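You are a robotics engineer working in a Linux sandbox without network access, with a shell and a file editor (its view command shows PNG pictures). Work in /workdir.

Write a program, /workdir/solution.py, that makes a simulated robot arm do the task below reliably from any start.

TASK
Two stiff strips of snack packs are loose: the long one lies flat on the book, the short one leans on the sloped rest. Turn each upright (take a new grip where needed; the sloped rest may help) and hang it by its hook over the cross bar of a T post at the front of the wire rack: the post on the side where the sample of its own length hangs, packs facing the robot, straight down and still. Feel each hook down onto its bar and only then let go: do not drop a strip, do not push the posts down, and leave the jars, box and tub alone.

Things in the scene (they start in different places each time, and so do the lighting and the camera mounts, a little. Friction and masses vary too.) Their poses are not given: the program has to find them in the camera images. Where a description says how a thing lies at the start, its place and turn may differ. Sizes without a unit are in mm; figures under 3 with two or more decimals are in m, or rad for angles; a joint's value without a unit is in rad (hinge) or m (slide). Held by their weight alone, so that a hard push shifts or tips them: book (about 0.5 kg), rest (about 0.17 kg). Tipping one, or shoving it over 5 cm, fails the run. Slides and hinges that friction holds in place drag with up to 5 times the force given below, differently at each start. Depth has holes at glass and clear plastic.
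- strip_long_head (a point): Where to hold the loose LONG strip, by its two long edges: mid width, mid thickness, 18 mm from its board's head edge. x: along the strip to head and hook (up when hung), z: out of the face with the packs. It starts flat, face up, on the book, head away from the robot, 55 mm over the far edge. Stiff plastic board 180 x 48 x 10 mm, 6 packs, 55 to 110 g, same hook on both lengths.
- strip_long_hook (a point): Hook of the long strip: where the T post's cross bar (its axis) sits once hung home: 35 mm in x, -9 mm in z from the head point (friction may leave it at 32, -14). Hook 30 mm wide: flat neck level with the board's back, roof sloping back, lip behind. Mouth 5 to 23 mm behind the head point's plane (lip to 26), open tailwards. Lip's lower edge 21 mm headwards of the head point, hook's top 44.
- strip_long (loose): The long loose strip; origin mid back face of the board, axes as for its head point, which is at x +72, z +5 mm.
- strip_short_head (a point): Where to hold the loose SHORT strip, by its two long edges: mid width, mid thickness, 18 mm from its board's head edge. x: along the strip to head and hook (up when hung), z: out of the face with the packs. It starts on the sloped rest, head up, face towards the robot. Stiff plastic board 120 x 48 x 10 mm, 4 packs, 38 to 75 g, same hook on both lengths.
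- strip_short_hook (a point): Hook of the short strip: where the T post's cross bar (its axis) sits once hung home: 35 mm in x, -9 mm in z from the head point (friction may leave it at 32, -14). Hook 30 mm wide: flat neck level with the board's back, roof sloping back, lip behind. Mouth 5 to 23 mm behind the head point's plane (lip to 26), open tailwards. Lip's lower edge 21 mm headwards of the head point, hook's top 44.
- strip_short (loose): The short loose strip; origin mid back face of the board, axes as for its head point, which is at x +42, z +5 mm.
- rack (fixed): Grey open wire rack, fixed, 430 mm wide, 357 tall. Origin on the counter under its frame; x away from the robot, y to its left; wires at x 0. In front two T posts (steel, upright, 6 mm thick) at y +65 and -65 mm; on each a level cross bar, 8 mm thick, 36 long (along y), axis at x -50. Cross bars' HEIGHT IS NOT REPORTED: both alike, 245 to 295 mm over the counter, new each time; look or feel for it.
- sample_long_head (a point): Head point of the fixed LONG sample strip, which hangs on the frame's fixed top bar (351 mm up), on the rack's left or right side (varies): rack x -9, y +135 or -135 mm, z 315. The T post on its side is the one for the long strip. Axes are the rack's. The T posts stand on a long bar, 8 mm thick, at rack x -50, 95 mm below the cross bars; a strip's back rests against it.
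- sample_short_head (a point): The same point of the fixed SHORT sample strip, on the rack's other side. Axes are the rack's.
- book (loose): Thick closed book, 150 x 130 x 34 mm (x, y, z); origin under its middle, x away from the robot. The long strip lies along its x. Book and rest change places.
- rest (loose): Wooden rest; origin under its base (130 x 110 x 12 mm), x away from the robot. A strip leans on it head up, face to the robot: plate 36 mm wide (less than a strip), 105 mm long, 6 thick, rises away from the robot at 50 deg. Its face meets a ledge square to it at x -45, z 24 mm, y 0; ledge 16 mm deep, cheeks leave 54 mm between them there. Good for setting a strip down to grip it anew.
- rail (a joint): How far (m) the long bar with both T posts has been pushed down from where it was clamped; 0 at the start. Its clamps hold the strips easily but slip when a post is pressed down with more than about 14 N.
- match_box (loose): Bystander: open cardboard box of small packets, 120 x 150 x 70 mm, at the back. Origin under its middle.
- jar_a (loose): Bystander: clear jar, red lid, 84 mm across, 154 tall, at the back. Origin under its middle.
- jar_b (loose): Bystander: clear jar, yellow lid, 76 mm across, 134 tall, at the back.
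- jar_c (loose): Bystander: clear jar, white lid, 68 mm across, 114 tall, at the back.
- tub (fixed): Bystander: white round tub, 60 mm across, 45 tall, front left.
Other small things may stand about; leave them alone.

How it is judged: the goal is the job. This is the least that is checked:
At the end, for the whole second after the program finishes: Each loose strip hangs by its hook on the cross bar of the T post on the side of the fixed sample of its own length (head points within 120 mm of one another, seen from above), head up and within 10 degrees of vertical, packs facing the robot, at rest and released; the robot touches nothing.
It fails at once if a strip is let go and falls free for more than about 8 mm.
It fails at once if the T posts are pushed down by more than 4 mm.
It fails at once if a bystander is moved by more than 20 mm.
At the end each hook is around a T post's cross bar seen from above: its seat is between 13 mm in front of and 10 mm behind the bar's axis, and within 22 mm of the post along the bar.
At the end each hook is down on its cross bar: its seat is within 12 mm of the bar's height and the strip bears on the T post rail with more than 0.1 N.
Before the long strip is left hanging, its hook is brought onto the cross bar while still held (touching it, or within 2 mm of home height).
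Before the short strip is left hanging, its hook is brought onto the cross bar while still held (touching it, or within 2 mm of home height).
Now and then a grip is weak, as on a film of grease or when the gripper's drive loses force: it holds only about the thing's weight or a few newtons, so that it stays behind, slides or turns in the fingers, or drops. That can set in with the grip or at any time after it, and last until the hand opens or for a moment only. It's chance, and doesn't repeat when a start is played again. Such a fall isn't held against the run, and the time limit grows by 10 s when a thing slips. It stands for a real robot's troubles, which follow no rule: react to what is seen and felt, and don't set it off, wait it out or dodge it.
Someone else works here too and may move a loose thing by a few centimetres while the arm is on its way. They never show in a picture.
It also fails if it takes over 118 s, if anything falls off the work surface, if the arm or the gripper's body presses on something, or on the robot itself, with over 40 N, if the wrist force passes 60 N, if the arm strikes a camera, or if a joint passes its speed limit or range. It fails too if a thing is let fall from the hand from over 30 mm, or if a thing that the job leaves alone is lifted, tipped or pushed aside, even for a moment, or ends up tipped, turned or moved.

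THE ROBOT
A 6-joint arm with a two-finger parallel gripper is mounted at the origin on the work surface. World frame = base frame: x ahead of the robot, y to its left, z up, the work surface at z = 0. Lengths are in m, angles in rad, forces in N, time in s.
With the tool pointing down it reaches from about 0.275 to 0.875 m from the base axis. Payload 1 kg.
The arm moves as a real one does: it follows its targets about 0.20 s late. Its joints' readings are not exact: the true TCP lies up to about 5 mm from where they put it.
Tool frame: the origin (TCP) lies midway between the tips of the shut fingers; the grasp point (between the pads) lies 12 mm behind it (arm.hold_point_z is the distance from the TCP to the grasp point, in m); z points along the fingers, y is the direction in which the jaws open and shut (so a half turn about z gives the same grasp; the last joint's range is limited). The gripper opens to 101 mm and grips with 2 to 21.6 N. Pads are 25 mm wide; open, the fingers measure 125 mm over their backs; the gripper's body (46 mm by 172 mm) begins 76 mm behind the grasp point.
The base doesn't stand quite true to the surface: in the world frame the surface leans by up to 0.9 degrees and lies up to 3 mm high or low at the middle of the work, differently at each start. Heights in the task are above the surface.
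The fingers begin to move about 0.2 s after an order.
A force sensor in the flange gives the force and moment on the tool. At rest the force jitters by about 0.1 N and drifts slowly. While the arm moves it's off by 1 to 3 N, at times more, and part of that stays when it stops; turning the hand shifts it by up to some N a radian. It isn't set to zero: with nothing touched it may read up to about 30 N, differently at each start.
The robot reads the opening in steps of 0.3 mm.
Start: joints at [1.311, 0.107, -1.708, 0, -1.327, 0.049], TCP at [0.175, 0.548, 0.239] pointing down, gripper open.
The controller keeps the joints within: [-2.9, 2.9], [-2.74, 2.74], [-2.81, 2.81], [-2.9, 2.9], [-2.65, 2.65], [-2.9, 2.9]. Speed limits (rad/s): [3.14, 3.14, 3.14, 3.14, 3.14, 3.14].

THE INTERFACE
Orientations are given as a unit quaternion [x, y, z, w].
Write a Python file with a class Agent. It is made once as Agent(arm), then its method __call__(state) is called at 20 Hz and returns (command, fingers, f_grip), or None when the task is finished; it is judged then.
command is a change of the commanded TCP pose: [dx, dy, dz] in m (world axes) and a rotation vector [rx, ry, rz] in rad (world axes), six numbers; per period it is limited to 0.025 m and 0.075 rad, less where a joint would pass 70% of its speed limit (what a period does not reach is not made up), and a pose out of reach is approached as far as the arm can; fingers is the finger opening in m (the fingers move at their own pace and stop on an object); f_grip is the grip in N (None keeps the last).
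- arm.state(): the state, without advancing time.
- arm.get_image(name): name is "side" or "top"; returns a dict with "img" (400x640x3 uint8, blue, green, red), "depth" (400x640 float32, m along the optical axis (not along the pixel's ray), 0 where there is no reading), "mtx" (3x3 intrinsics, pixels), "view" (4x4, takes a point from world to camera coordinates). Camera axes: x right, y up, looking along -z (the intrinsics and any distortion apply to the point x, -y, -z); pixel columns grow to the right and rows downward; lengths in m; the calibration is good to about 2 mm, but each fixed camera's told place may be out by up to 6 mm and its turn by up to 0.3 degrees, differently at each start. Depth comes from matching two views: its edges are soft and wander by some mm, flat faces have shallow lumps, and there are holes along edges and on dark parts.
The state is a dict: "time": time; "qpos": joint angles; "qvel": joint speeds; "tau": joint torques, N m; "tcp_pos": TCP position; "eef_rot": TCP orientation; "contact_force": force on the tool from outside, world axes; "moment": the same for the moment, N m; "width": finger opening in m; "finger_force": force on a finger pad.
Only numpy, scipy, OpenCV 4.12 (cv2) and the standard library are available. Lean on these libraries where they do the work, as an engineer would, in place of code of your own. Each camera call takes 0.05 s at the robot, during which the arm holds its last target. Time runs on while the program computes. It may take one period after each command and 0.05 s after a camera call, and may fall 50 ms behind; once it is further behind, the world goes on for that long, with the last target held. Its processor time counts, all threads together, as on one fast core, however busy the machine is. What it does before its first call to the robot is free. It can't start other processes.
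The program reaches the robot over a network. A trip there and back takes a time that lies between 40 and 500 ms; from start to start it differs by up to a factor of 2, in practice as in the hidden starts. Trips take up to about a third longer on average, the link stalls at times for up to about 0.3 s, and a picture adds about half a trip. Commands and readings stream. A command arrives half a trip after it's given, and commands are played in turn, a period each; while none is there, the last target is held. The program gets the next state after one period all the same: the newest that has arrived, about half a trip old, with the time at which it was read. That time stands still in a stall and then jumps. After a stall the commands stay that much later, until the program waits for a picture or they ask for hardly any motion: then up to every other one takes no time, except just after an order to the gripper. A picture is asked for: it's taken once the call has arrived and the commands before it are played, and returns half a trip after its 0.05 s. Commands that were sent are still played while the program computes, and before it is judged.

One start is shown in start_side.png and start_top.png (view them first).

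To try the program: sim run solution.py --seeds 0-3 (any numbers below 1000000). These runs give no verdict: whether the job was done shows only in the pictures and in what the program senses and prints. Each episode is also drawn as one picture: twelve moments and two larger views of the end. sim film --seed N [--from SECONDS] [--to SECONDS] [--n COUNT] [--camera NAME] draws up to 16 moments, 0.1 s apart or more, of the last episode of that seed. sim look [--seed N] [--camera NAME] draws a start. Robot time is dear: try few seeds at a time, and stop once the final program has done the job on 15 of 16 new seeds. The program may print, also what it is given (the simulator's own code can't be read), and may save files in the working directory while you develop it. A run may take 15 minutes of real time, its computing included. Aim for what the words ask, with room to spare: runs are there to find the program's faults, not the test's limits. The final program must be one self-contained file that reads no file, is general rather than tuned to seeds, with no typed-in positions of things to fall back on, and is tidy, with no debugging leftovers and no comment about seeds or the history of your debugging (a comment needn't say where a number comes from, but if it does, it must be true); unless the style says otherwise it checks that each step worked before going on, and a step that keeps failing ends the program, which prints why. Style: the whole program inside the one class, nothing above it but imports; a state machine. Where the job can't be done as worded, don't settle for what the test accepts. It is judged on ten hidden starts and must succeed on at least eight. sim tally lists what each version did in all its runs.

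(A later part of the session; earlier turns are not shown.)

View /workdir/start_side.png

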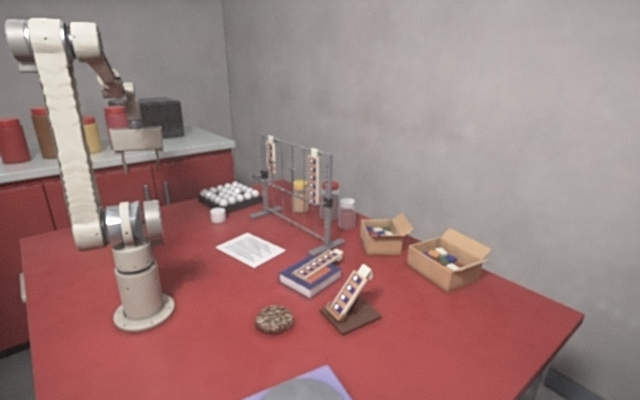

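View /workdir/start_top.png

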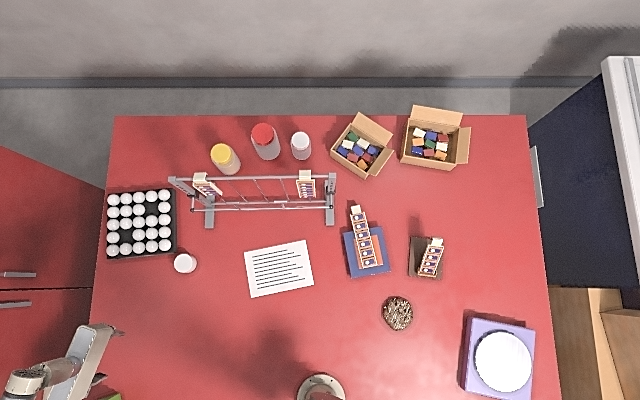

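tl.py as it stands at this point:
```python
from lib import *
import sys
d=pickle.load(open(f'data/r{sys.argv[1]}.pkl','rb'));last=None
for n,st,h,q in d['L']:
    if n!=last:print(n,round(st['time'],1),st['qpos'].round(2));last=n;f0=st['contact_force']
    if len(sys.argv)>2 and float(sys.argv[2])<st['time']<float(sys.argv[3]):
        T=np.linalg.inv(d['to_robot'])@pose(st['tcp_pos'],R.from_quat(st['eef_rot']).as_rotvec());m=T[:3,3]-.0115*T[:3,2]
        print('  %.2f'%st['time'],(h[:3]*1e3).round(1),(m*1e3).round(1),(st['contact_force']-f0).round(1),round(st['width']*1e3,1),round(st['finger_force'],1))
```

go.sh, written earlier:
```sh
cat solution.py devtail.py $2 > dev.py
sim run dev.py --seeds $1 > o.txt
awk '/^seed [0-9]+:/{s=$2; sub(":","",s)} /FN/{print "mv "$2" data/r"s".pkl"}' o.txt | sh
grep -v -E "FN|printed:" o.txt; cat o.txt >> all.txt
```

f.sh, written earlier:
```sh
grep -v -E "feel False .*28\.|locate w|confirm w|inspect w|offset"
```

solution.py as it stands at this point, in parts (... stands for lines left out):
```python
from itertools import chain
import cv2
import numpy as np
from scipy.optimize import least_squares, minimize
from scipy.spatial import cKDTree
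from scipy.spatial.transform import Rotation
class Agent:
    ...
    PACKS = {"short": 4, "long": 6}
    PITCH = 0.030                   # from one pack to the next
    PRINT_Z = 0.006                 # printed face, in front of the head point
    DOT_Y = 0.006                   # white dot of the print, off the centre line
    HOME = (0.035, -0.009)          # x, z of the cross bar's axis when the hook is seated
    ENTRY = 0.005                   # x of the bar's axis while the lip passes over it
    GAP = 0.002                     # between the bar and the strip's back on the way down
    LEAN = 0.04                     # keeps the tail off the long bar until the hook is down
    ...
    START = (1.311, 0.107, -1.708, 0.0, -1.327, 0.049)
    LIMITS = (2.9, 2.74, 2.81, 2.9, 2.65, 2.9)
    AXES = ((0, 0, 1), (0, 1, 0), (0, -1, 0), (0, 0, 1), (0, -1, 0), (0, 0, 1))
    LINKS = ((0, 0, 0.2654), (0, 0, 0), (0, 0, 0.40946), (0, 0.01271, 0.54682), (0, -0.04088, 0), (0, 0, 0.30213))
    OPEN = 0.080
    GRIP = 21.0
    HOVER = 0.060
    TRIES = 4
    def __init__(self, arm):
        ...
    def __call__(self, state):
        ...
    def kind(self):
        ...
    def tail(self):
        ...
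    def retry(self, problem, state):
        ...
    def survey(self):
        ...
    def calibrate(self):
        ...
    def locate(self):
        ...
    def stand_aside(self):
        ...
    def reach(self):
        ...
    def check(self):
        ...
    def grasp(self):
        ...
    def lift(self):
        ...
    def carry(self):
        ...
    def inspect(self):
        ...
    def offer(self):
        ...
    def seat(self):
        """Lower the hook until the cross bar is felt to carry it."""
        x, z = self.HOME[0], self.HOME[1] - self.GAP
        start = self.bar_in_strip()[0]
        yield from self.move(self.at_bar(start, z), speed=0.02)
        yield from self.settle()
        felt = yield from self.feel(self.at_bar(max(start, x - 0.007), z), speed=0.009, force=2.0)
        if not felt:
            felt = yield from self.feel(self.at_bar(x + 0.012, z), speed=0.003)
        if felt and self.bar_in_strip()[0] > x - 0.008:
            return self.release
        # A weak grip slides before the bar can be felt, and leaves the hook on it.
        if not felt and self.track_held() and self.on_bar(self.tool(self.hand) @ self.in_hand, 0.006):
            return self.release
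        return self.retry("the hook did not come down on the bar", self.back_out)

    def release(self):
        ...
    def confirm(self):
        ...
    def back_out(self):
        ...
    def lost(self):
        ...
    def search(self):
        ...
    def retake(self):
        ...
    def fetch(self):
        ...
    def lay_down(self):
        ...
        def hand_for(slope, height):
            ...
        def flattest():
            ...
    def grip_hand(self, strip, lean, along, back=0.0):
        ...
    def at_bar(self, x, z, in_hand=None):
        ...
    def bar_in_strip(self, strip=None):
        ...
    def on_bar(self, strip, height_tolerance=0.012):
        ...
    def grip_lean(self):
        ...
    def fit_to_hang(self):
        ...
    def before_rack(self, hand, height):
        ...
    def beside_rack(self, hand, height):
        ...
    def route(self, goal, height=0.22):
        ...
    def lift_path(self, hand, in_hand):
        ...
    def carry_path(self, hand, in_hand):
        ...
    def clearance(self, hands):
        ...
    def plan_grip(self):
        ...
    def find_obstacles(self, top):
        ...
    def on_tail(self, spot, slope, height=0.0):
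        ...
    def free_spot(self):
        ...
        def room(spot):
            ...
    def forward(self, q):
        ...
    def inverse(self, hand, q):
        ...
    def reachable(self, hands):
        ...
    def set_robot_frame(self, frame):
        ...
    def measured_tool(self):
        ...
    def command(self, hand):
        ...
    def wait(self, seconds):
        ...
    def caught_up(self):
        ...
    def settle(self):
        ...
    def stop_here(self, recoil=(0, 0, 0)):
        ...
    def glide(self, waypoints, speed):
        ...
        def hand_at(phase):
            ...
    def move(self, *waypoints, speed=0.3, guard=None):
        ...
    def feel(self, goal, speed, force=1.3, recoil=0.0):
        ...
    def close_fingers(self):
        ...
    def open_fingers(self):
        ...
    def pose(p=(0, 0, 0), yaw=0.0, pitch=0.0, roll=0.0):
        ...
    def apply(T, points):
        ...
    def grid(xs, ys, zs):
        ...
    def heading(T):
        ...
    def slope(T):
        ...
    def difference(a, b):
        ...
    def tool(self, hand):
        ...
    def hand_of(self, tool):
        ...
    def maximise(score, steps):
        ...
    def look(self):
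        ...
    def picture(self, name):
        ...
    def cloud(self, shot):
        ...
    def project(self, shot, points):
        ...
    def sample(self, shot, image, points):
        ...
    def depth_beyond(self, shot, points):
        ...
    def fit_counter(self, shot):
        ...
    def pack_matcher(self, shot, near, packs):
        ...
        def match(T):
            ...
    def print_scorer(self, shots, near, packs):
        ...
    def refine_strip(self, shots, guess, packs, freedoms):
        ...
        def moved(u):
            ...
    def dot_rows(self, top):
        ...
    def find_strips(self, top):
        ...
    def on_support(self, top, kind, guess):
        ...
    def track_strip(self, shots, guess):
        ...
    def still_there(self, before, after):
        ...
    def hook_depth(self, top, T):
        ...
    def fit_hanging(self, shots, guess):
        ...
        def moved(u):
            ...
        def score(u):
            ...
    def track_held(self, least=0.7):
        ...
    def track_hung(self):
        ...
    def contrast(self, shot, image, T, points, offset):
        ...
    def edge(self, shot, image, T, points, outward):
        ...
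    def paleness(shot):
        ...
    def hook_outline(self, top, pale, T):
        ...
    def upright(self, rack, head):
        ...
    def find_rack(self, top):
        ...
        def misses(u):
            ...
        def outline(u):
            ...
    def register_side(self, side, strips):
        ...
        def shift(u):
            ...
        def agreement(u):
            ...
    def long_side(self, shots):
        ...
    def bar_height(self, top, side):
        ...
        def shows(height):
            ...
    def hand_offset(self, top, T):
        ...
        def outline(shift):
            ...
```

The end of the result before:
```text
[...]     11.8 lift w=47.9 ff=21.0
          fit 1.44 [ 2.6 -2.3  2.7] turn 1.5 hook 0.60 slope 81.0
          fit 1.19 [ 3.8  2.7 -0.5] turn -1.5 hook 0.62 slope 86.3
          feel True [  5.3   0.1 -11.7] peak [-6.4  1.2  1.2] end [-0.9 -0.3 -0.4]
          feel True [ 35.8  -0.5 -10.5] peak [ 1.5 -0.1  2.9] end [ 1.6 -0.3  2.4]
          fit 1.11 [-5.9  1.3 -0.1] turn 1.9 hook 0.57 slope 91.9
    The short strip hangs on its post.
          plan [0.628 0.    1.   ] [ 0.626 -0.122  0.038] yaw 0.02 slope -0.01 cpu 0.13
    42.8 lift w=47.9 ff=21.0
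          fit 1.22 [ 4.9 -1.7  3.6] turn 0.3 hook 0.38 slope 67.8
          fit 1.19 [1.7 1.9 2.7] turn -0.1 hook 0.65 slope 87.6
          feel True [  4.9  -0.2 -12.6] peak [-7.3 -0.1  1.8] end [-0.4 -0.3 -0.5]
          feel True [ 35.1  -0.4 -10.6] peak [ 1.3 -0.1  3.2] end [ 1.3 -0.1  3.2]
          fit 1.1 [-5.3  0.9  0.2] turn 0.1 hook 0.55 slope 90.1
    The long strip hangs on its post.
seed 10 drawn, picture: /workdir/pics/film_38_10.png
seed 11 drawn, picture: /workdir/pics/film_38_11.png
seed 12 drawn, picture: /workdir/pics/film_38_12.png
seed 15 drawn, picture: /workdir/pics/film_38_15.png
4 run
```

```bash
cd /workdir; sed -i 's/\[0\] > x - 0.008:/[0] > x - 0.010:/' solution.py; python3 tl.py 11 10.5 21 | awk '!/^ / || NR%4==0' | head -66
cat > inj.py <<'E'
Dev=Agent
class Agent(Dev):
    fired=0;t0=None
    def __call__(s,st):
        r=super().__call__(st)
        if r is None or s.rack is None: return r
        key=min(CASES,key=lambda k:np.hypot(k[0]-s.rack[0,3],k[1]-s.rack[1,3]));kind,state,delay,mode,n=CASES[key]
        if s.t0 is None and s.kind==kind and s.state.__name__==state: s.t0=st['time']
        if s.t0 and st['time']>s.t0+delay and s.fired<n:
            s.fired+=1
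            if s.fired==1:print('INJECT',CASES[key],round(st['time'],1))
            return (r[0],0.0,2.0) if mode=='weak' else (r[0],0.053,21)
        return r
CASES={(.614,.166):('long','lift',1.0,'weak',40),(.597,.25):('long','lift',2.4,'drop',10),(.613,.219):('short','carry',1.0,'drop',10),(.59,.197):('short','seat',3.0,'drop',10)}
E
bash go.sh 0,1,5,6 inj.py | bash f.sh
```

```text
survey 0.0 [ 1.31  0.12 -1.72  0.   -1.33  0.05]
calibrate 0.0 [ 1.31  0.12 -1.72  0.   -1.33  0.05]
locate 4.3 [-0.19 -0.89 -2.63  0.2  -0.67 -0.3 ]
reach 4.8 [-0.19 -0.89 -2.63  0.2  -0.67 -0.3 ]
check 7.7 [-0.69  0.01 -1.89  0.03 -1.19 -0.5 ]
grasp 8.7 [-0.65  0.15 -1.83  0.02 -1.12 -0.46]
  10.63 [ 444.1 -370.8  118.9] [ 442.9 -370.5  149.3] [ 0.3 -0.   0.2] 80.0 0.0
  10.82 [ 444.5 -370.8  110.4] [ 443.3 -370.6  138.6] [0.1 0.3 0.6] 80.0 0.0
  11.03 [ 444.7 -370.9  106.2] [ 443.8 -370.6  127.6] [ 0.5 -0.  -0.2] 80.0 0.0
  11.22 [ 444.7 -370.9  106. ] [ 444.2 -370.7  117.6] [ 0.1 -0.3  0.4] 80.0 0.0
  11.43 [ 444.7 -370.9  106. ] [ 444.5 -370.7  109.9] [-0.2 -0.2  0.2] 80.0 0.0
  11.63 [ 444.7 -370.9  106. ] [ 444.7 -370.8  107.1] [0.7 0.  0.3] 80.0 0.0
  11.84 [ 444.7 -370.9  106. ] [ 444.8 -370.8  106.6] [ 0.6 -0.3  0.3] 80.0 0.0
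  12.03 [ 444.7 -370.9  106. ] [ 444.8 -370.8  106.4] [0.4 0.  0.3] 80.0 0.0
  12.22 [ 444.7 -370.9  106. ] [ 444.7 -370.8  106.3] [ 0.3 -0.3  0.6] 80.0 0.0
  12.43 [ 444.7 -370.9  106. ] [ 444.7 -370.8  106.3] [ 0.6 -0.   0.2] 60.0 0.0
  12.63 [ 444.7 -370.9  106. ] [ 444.7 -370.8  106.3] [0.8 0.  0.2] 47.9 21.0
  12.82 [ 444.7 -370.9  106. ] [ 444.7 -370.7  106.3] [ 0.9 -0.1  0.1] 47.9 14.2
  13.03 [ 444.7 -370.9  106. ] [ 444.7 -370.7  106.3] [0.5 0.  0.3] 47.9 14.2
  13.23 [ 444.7 -370.9  106. ] [ 444.7 -370.7  106.3] [ 0.7  0.1 -0.3] 47.9 14.2
  13.43 [ 444.7 -370.9  106. ] [ 444.7 -370.7  106.3] [ 0.7  0.1 -0. ] 68.1 0.0
  13.63 [ 444.2 -370.8  116.5] [ 444.7 -370.7  106.3] [ 0.3 -0.2  0.2] 79.7 0.0
  13.82 [ 443.3 -370.6  138.9] [ 444.7 -370.8  106.3] [ 0.3  0.3 -0.1] 80.0 0.0
  14.04 [ 442.5 -370.4  159.7] [ 443.1 -369.5  108. ] [ 0.4  0.5 -0.3] 80.0 0.0
  14.22 [ 442.2 -370.4  165.9] [ 443.8 -370.   123.2] [ 0.7  0.3 -1.1] 80.0 0.0
check 14.3 [-0.65  0.19 -1.85  0.02 -1.05 -0.46]
  14.38 [ 442.2 -370.4  165.9] [ 443.8 -370.1  140.6] [-0.1 -1.1 -0.3] 80.0 0.0
  14.56 [ 442.2 -370.4  165.9] [ 443.4 -370.5  157.4] [ 0.4 -1.5  0.9] 80.0 0.0
  14.78 [ 442.2 -370.4  165.9] [ 442.3 -370.2  164.6] [ 0.6 -0.4  0.4] 80.0 0.0
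grasp 14.9 [-0.65  0.15 -1.83  0.02 -1.12 -0.46]
  14.93 [ 442.2 -370.4  165.7] [ 442.  -370.1  165.3] [0. 0. 0.] 80.0 0.0
  16.07 [ 442.4 -370.4  161.5] [ 442.2 -370.3  166.2] [-0.2 -0.1 -0.3] 80.0 0.0
  16.27 [ 442.8 -370.5  153. ] [ 442.2 -370.3  166.2] [-0.1 -0.3 -0.4] 80.0 0.0
  16.47 [ 443.2 -370.6  141.9] [ 443.  -370.9  166. ] [-0.8  0.2 -0. ] 80.0 0.0
  16.67 [ 443.7 -370.7  130. ] [ 443.  -370.9  159.6] [-0.5  0.1  0.1] 80.0 0.0
  16.87 [ 444.1 -370.8  118.9] [ 442.9 -370.8  149.6] [0.1 0.2 0.8] 80.0 0.0
  17.07 [ 444.5 -370.8  110.4] [ 443.2 -370.8  137.6] [-0.5 -0.6 -0. ] 80.0 0.0
  17.28 [ 444.7 -370.9  106.2] [ 443.7 -370.6  126.2] [-0.6 -0.4  0.5] 80.0 0.0
  17.48 [ 444.7 -370.9  106. ] [ 444.3 -370.7  116.8] [-0.1 -0.2  0.2] 80.0 0.0
  17.68 [ 444.7 -370.9  106. ] [ 444.5 -370.7  109.7] [ 0.6 -1.   0.1] 80.0 0.0
  17.88 [ 444.7 -370.9  106. ] [ 444.7 -370.8  107. ] [-0.3 -0.3  0.3] 80.0 0.0
  18.08 [ 444.7 -370.9  106. ] [ 444.8 -370.8  106.6] [ 0.  -0.3  0.2] 80.0 0.0
  18.27 [ 444.7 -370.9  106. ] [ 444.8 -370.8  106.4] [ 0.1 -0.1 -0. ] 80.0 0.0
  18.48 [ 444.7 -370.9  106. ] [ 444.7 -370.8  106.3] [-0.  -0.3 -0.2] 80.0 0.0
  18.66 [ 444.7 -370.9  106. ] [ 444.7 -370.8  106.3] [-0.  -0.2 -0.2] 61.0 0.0
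  18.88 [ 444.7 -370.9  106. ] [ 444.7 -370.8  106.3] [-0.3 -0.5 -0. ] 47.9 21.0
lift 18.9 [-0.65  0.22 -1.87  0.02 -1.01 -0.46]
  19.02 [ 444.7 -370.9  108.2] [ 444.7 -370.8  106.3] [-0.3  0.3 -0.3] 47.9 21.0
  19.22 [ 444.7 -370.9  121. ] [ 444.7 -370.7  106.3] [ 0.2  0.1 -0.4] 47.9 10.4
  19.42 [ 444.7 -370.9  133.7] [ 444.7 -370.7  106.3] [ 0.2  0.2 -0.3] 47.9 10.2
  19.62 [ 444.7 -370.9  137.5] [ 442.8 -369.2  109.8] [-0.1 -0.3 -1.8] 47.9 10.2
  19.83 [ 443.1 -370.7  167.2] [ 444.8 -370.7  125.4] [-0.2 -0.1 -1.5] 47.9 10.2
  20.02 [ 403.7 -366.3  197.1] [ 445.  -370.9  134. ] [-0.1  0.2 -1.2] 47.9 10.2
  20.23 [ 366.9 -362.3  225.1] [ 443.6 -369.8  144.6] [ 0.6  0.4 -1.6] 47.9 21.0
  20.40 [ 351.2 -360.5  237. ] [ 435.4 -370.3  173.4] [ 1.4 -1.2 -0.2] 47.9 21.0
  20.61 [ 351.2 -360.5  237. ] [ 397.8 -365.6  206.8] [-1.3 -1.5 -2. ] 47.9 21.0
  20.82 [ 351.2 -360.5  237. ] [ 363.3 -361.5  232.4] [-3.  -0.  -1.4] 47.9 21.0
carry 21.4 [-0.95 -0.34 -2.19  0.47 -0.92 -0.97]
inspect 25.1 [ 0.51 -0.61 -2.39 -0.33 -0.97  0.75]
offer 27.0 [ 0.46 -0.48 -2.32 -0.33 -0.92  0.72]
seat 31.9 [ 0.4  -0.38 -2.25 -0.33 -0.85  0.68]
release 39.0 [ 0.4  -0.36 -2.3  -0.35 -0.78  0.71]
confirm 40.8 [ 0.47 -0.49 -2.36 -0.36 -0.87  0.76]
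locate 41.4 [ 0.53 -0.6  -2.42 -0.37 -0.95  0.8 ]
reach 42.3 [ 0.54 -0.6  -2.42 -0.37 -0.95  0.8 ]
check 45.7 [-0.16  0.62 -1.4  -0.25 -1.68 -0.4 ]
seed 0: ran (70.03 s, 1.23 s of it while the program computed)
  peaks (forces smoothed over 0.04 s; joint_speed as a share of its limit): {'wrist_N': 7.74, 'joint_speed': 0.48}
          plan [0.838 0.    1.   ] [ 0.495 -0.138  0.105] yaw 0.11 slope 0.88 cpu 0.07
    12.0 lift w=47.9 ff=21.0
          fit 1.44 [ 0.5 -1.7  2.3] turn 0.7 hook 0.72 slope 80.2
          fit 1.23 [2.4 0.4 2.9] turn -0.8 hook 0.50 slope 86.9
          feel True [  5.   -0.1 -13.7] peak [-7.5  0.9  2.4] end [-6.7  0.5  1.9]
          feel True [ 31.9  -0.5 -10.5] peak [ 1.6 -0.9  3.7] end [ 1.6 -0.9  3.7]
          fit 1.28 [1.3 0.1 0. ] turn -0.7 hook 0.59 slope 89.3
    The short strip hangs on its post.
          plan [0.838 0.    1.   ] [ 0.621 -0.303  0.039] yaw -0.04 slope -0.00 cpu 0.07
    42.7 lift w=47.9 ff=21.0
    INJECT ('long', 'lift', 1.0, 'weak', 40) 43.8
          fit 0.98 [-2.6 -3.3 16.9] turn 7.9 hook 0.69 slope 87.4
          fit 1.32 [ 2.5 -2.1  2.1] turn 1.7 hook 0.67 slope 109.8
          fit 0.72 [ 1.7  1.4 -3.2] turn -2.2 hook 0.28 slope 85.5
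          fit 0.65 [ 0.1 -1.9 -1.7] turn 0.5 hook 0.12 slope 88.2
          feel True [ 5.1 -0.1 -7.2] peak [-4.7  0.8  1.3] end [-2.5  0.4 -0.4]
          feel True [ 32.9  -0.2 -10.4] peak [ 1.2 -0.7  2.6] end [ 1.2 -0.7  2.6]
          fit 1.33 [ 0.8 -0.5 -0.4] turn 0.2 hook 0.72 slope 90.2
    The long strip hangs on its post.
seed 1: ran (82.11 s, 1.02 s of it while the program computed)
  peaks (forces smoothed over 0.04 s; joint_speed as a share of its limit): {'wrist_N': 6.82, 'joint_speed': 0.48}
          plan [0.838 0.    1.   ] [ 0.454 -0.38   0.106] yaw 0.08 slope 0.88 cpu 0.07
    11.5 lift w=47.9 ff=21.0
          fit 1.47 [0.1 2.  1.7] turn 1.8 hook 0.53 slope 81.3
          fit 1.37 [4.  1.7 1.4] turn -1.8 hook 0.60 slope 85.9
          feel True [  5.5   0.  -11.7] peak [-6.5 -0.2  1.5] end [-1.3 -0.4 -0.2]
          feel True [ 32.6  -0.4 -10.3] peak [1.7 0.4 2.7] end [2.1 0.3 2.1]
          fit 1.46 [ 0.5  0.3 -0.2] turn -0.4 hook 0.69 slope 89.6
    The short strip hangs on its post.
          plan [0.838 0.    1.   ] [ 0.581 -0.195  0.038] yaw -0.05 slope -0.00 cpu 0.06
    41.7 lift w=48.1 ff=20.7
    INJECT ('long', 'lift', 2.4, 'drop', 10) 44.1
          fit 0.06 [-6.9  1.7 -6.3] turn -0.2 hook 0.19 slope 79.3
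          fit 0.33 [ 0.6 -1.4  0.4] turn -1.4 hook 0.16 slope 35.1
    46.2 lost w=0.5 ff=0.0
    long strip: it slipped out of the fingers; trying again.
          fit 0.25 [-1.1 -1.2  0.1] turn 0.1 hook 0.08 slope 90.1
    47.2 stand_aside w=77.8 ff=0.0
          plan [0.524 0.    1.   ] [ 0.642 -0.311  0.029] yaw -0.68 slope -0.08 cpu 0.16
    58.0 lift w=47.9 ff=20.9
          fit 1.19 [4.1 0.4 4.4] turn 0.7 hook 0.25 slope 62.3
          fit 1.15 [3.4 3.4 3.2] turn -1.1 hook 0.59 slope 86.6
          feel True [  5.   -0.4 -13.2] peak [-7.  -0.9  1.1] end [-0.2 -0.  -0.4]
          feel True [ 30.2  -0.3 -10.5] peak [1.2 0.1 3.4] end [1.2 0.1 3.4]
          fit 1.27 [ 0.7  1.4 -0. ] turn 0.2 hook 0.52 slope 90.2
    The long strip hangs on its post.
seed 5: ran (30.57 s, 0.3 s of it while the program computed)
  peaks (forces smoothed over 0.04 s; joint_speed as a share of its limit): {'wrist_N': 1.72, 'joint_speed': 0.47}
          plan [0.838 0.    1.   ] [ 0.498 -0.136  0.106] yaw 0.05 slope 0.88 cpu 0.04
    11.1 lift w=47.9 ff=21.0
          fit 1.43 [ 0.6 -2.2  1.9] turn 0.0 hook 0.66 slope 79.5
    INJECT ('short', 'carry', 1.0, 'drop', 10) 14.4
    15.6 lost w=16.3 ff=0.0
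    short strip: it slipped out of the fingers; trying again.
          fit 0.46 [-0.5 -1.9 10. ] turn -2.5 hook 0.17 slope 87.5
    16.8 stand_aside w=78.4 ff=0.0
    short strip: it is not seen lying face up; trying again.
    19.5 stand_aside w=80.0 ff=0.0
    short strip: it is not seen lying face up; trying again.
    22.0 stand_aside w=80.0 ff=0.0
    short strip: it is not seen lying face up; trying again.
    24.8 stand_aside w=80.0 ff=0.0
    Stopping at the short strip: it is not seen lying face up, 4 times.
seed 6: ran (70.26 s, 0.48 s of it while the program computed)
  peaks (forces smoothed over 0.04 s; joint_speed as a share of its limit): {'wrist_N': 8.37, 'joint_speed': 0.47}
          plan [0.733 0.    1.   ] [ 0.541 -0.138  0.105] yaw 0.20 slope 0.88 cpu 0.09
    11.2 lift w=47.9 ff=20.9
          fit 1.41 [ 1.9 -2.6  2.1] turn 0.9 hook 0.39 slope 74.4
          fit 1.15 [ 1.1 -0.7  2.7] turn -2.2 hook 0.58 slope 85.5
          feel True [  5.   -0.1 -11.7] peak [-8.5 -0.1  1.9] end [-3.4  0.3 -0.4]
    INJECT ('short', 'seat', 3.0, 'drop', 10) 26.1
          feel True [ 27.9  -0.2 -11. ] peak [-4.7 -1.4  4.3] end [-4.4 -1.4  4.6]
          fit 1.23 [-1.3  1.2 -0.3] turn -1.5 hook 0.53 slope 88.5
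    The short strip hangs on its post.
          plan [0.838 0.    1.   ] [ 0.574 -0.363  0.038] yaw 0.08 slope -0.01 cpu 0.07
    long strip: the grip did not take; trying again.
    45.4 lift w=47.9 ff=21.0
          fit 1.39 [ 3.9 -1.9  4.6] turn 1.8 hook 0.37 slope 81.3
          fit 1.31 [ 2.1 -0.1  1.7] turn -1.2 hook 0.52 slope 86.5
          feel True [  5.4   0.1 -10.3] peak [-7.4  0.2  2.6] end [-1.   0.1 -0.1]
          feel True [ 33.6  -0.5 -10.5] peak [1.3 0.4 2.5] end [1.3 0.4 2.5]
          fit 1.22 [ 0.8 -0.4 -0.8] turn 0.3 hook 0.55 slope 90.3
    The long strip hangs on its post.
seed 0 drawn, picture: /workdir/pics/film_42_0.png
seed 1 drawn, picture: /workdir/pics/film_42_1.png
seed 5 drawn, picture: /workdir/pics/film_42_5.png
seed 6 drawn, picture: /workdir/pics/film_42_6.png
4 run
```

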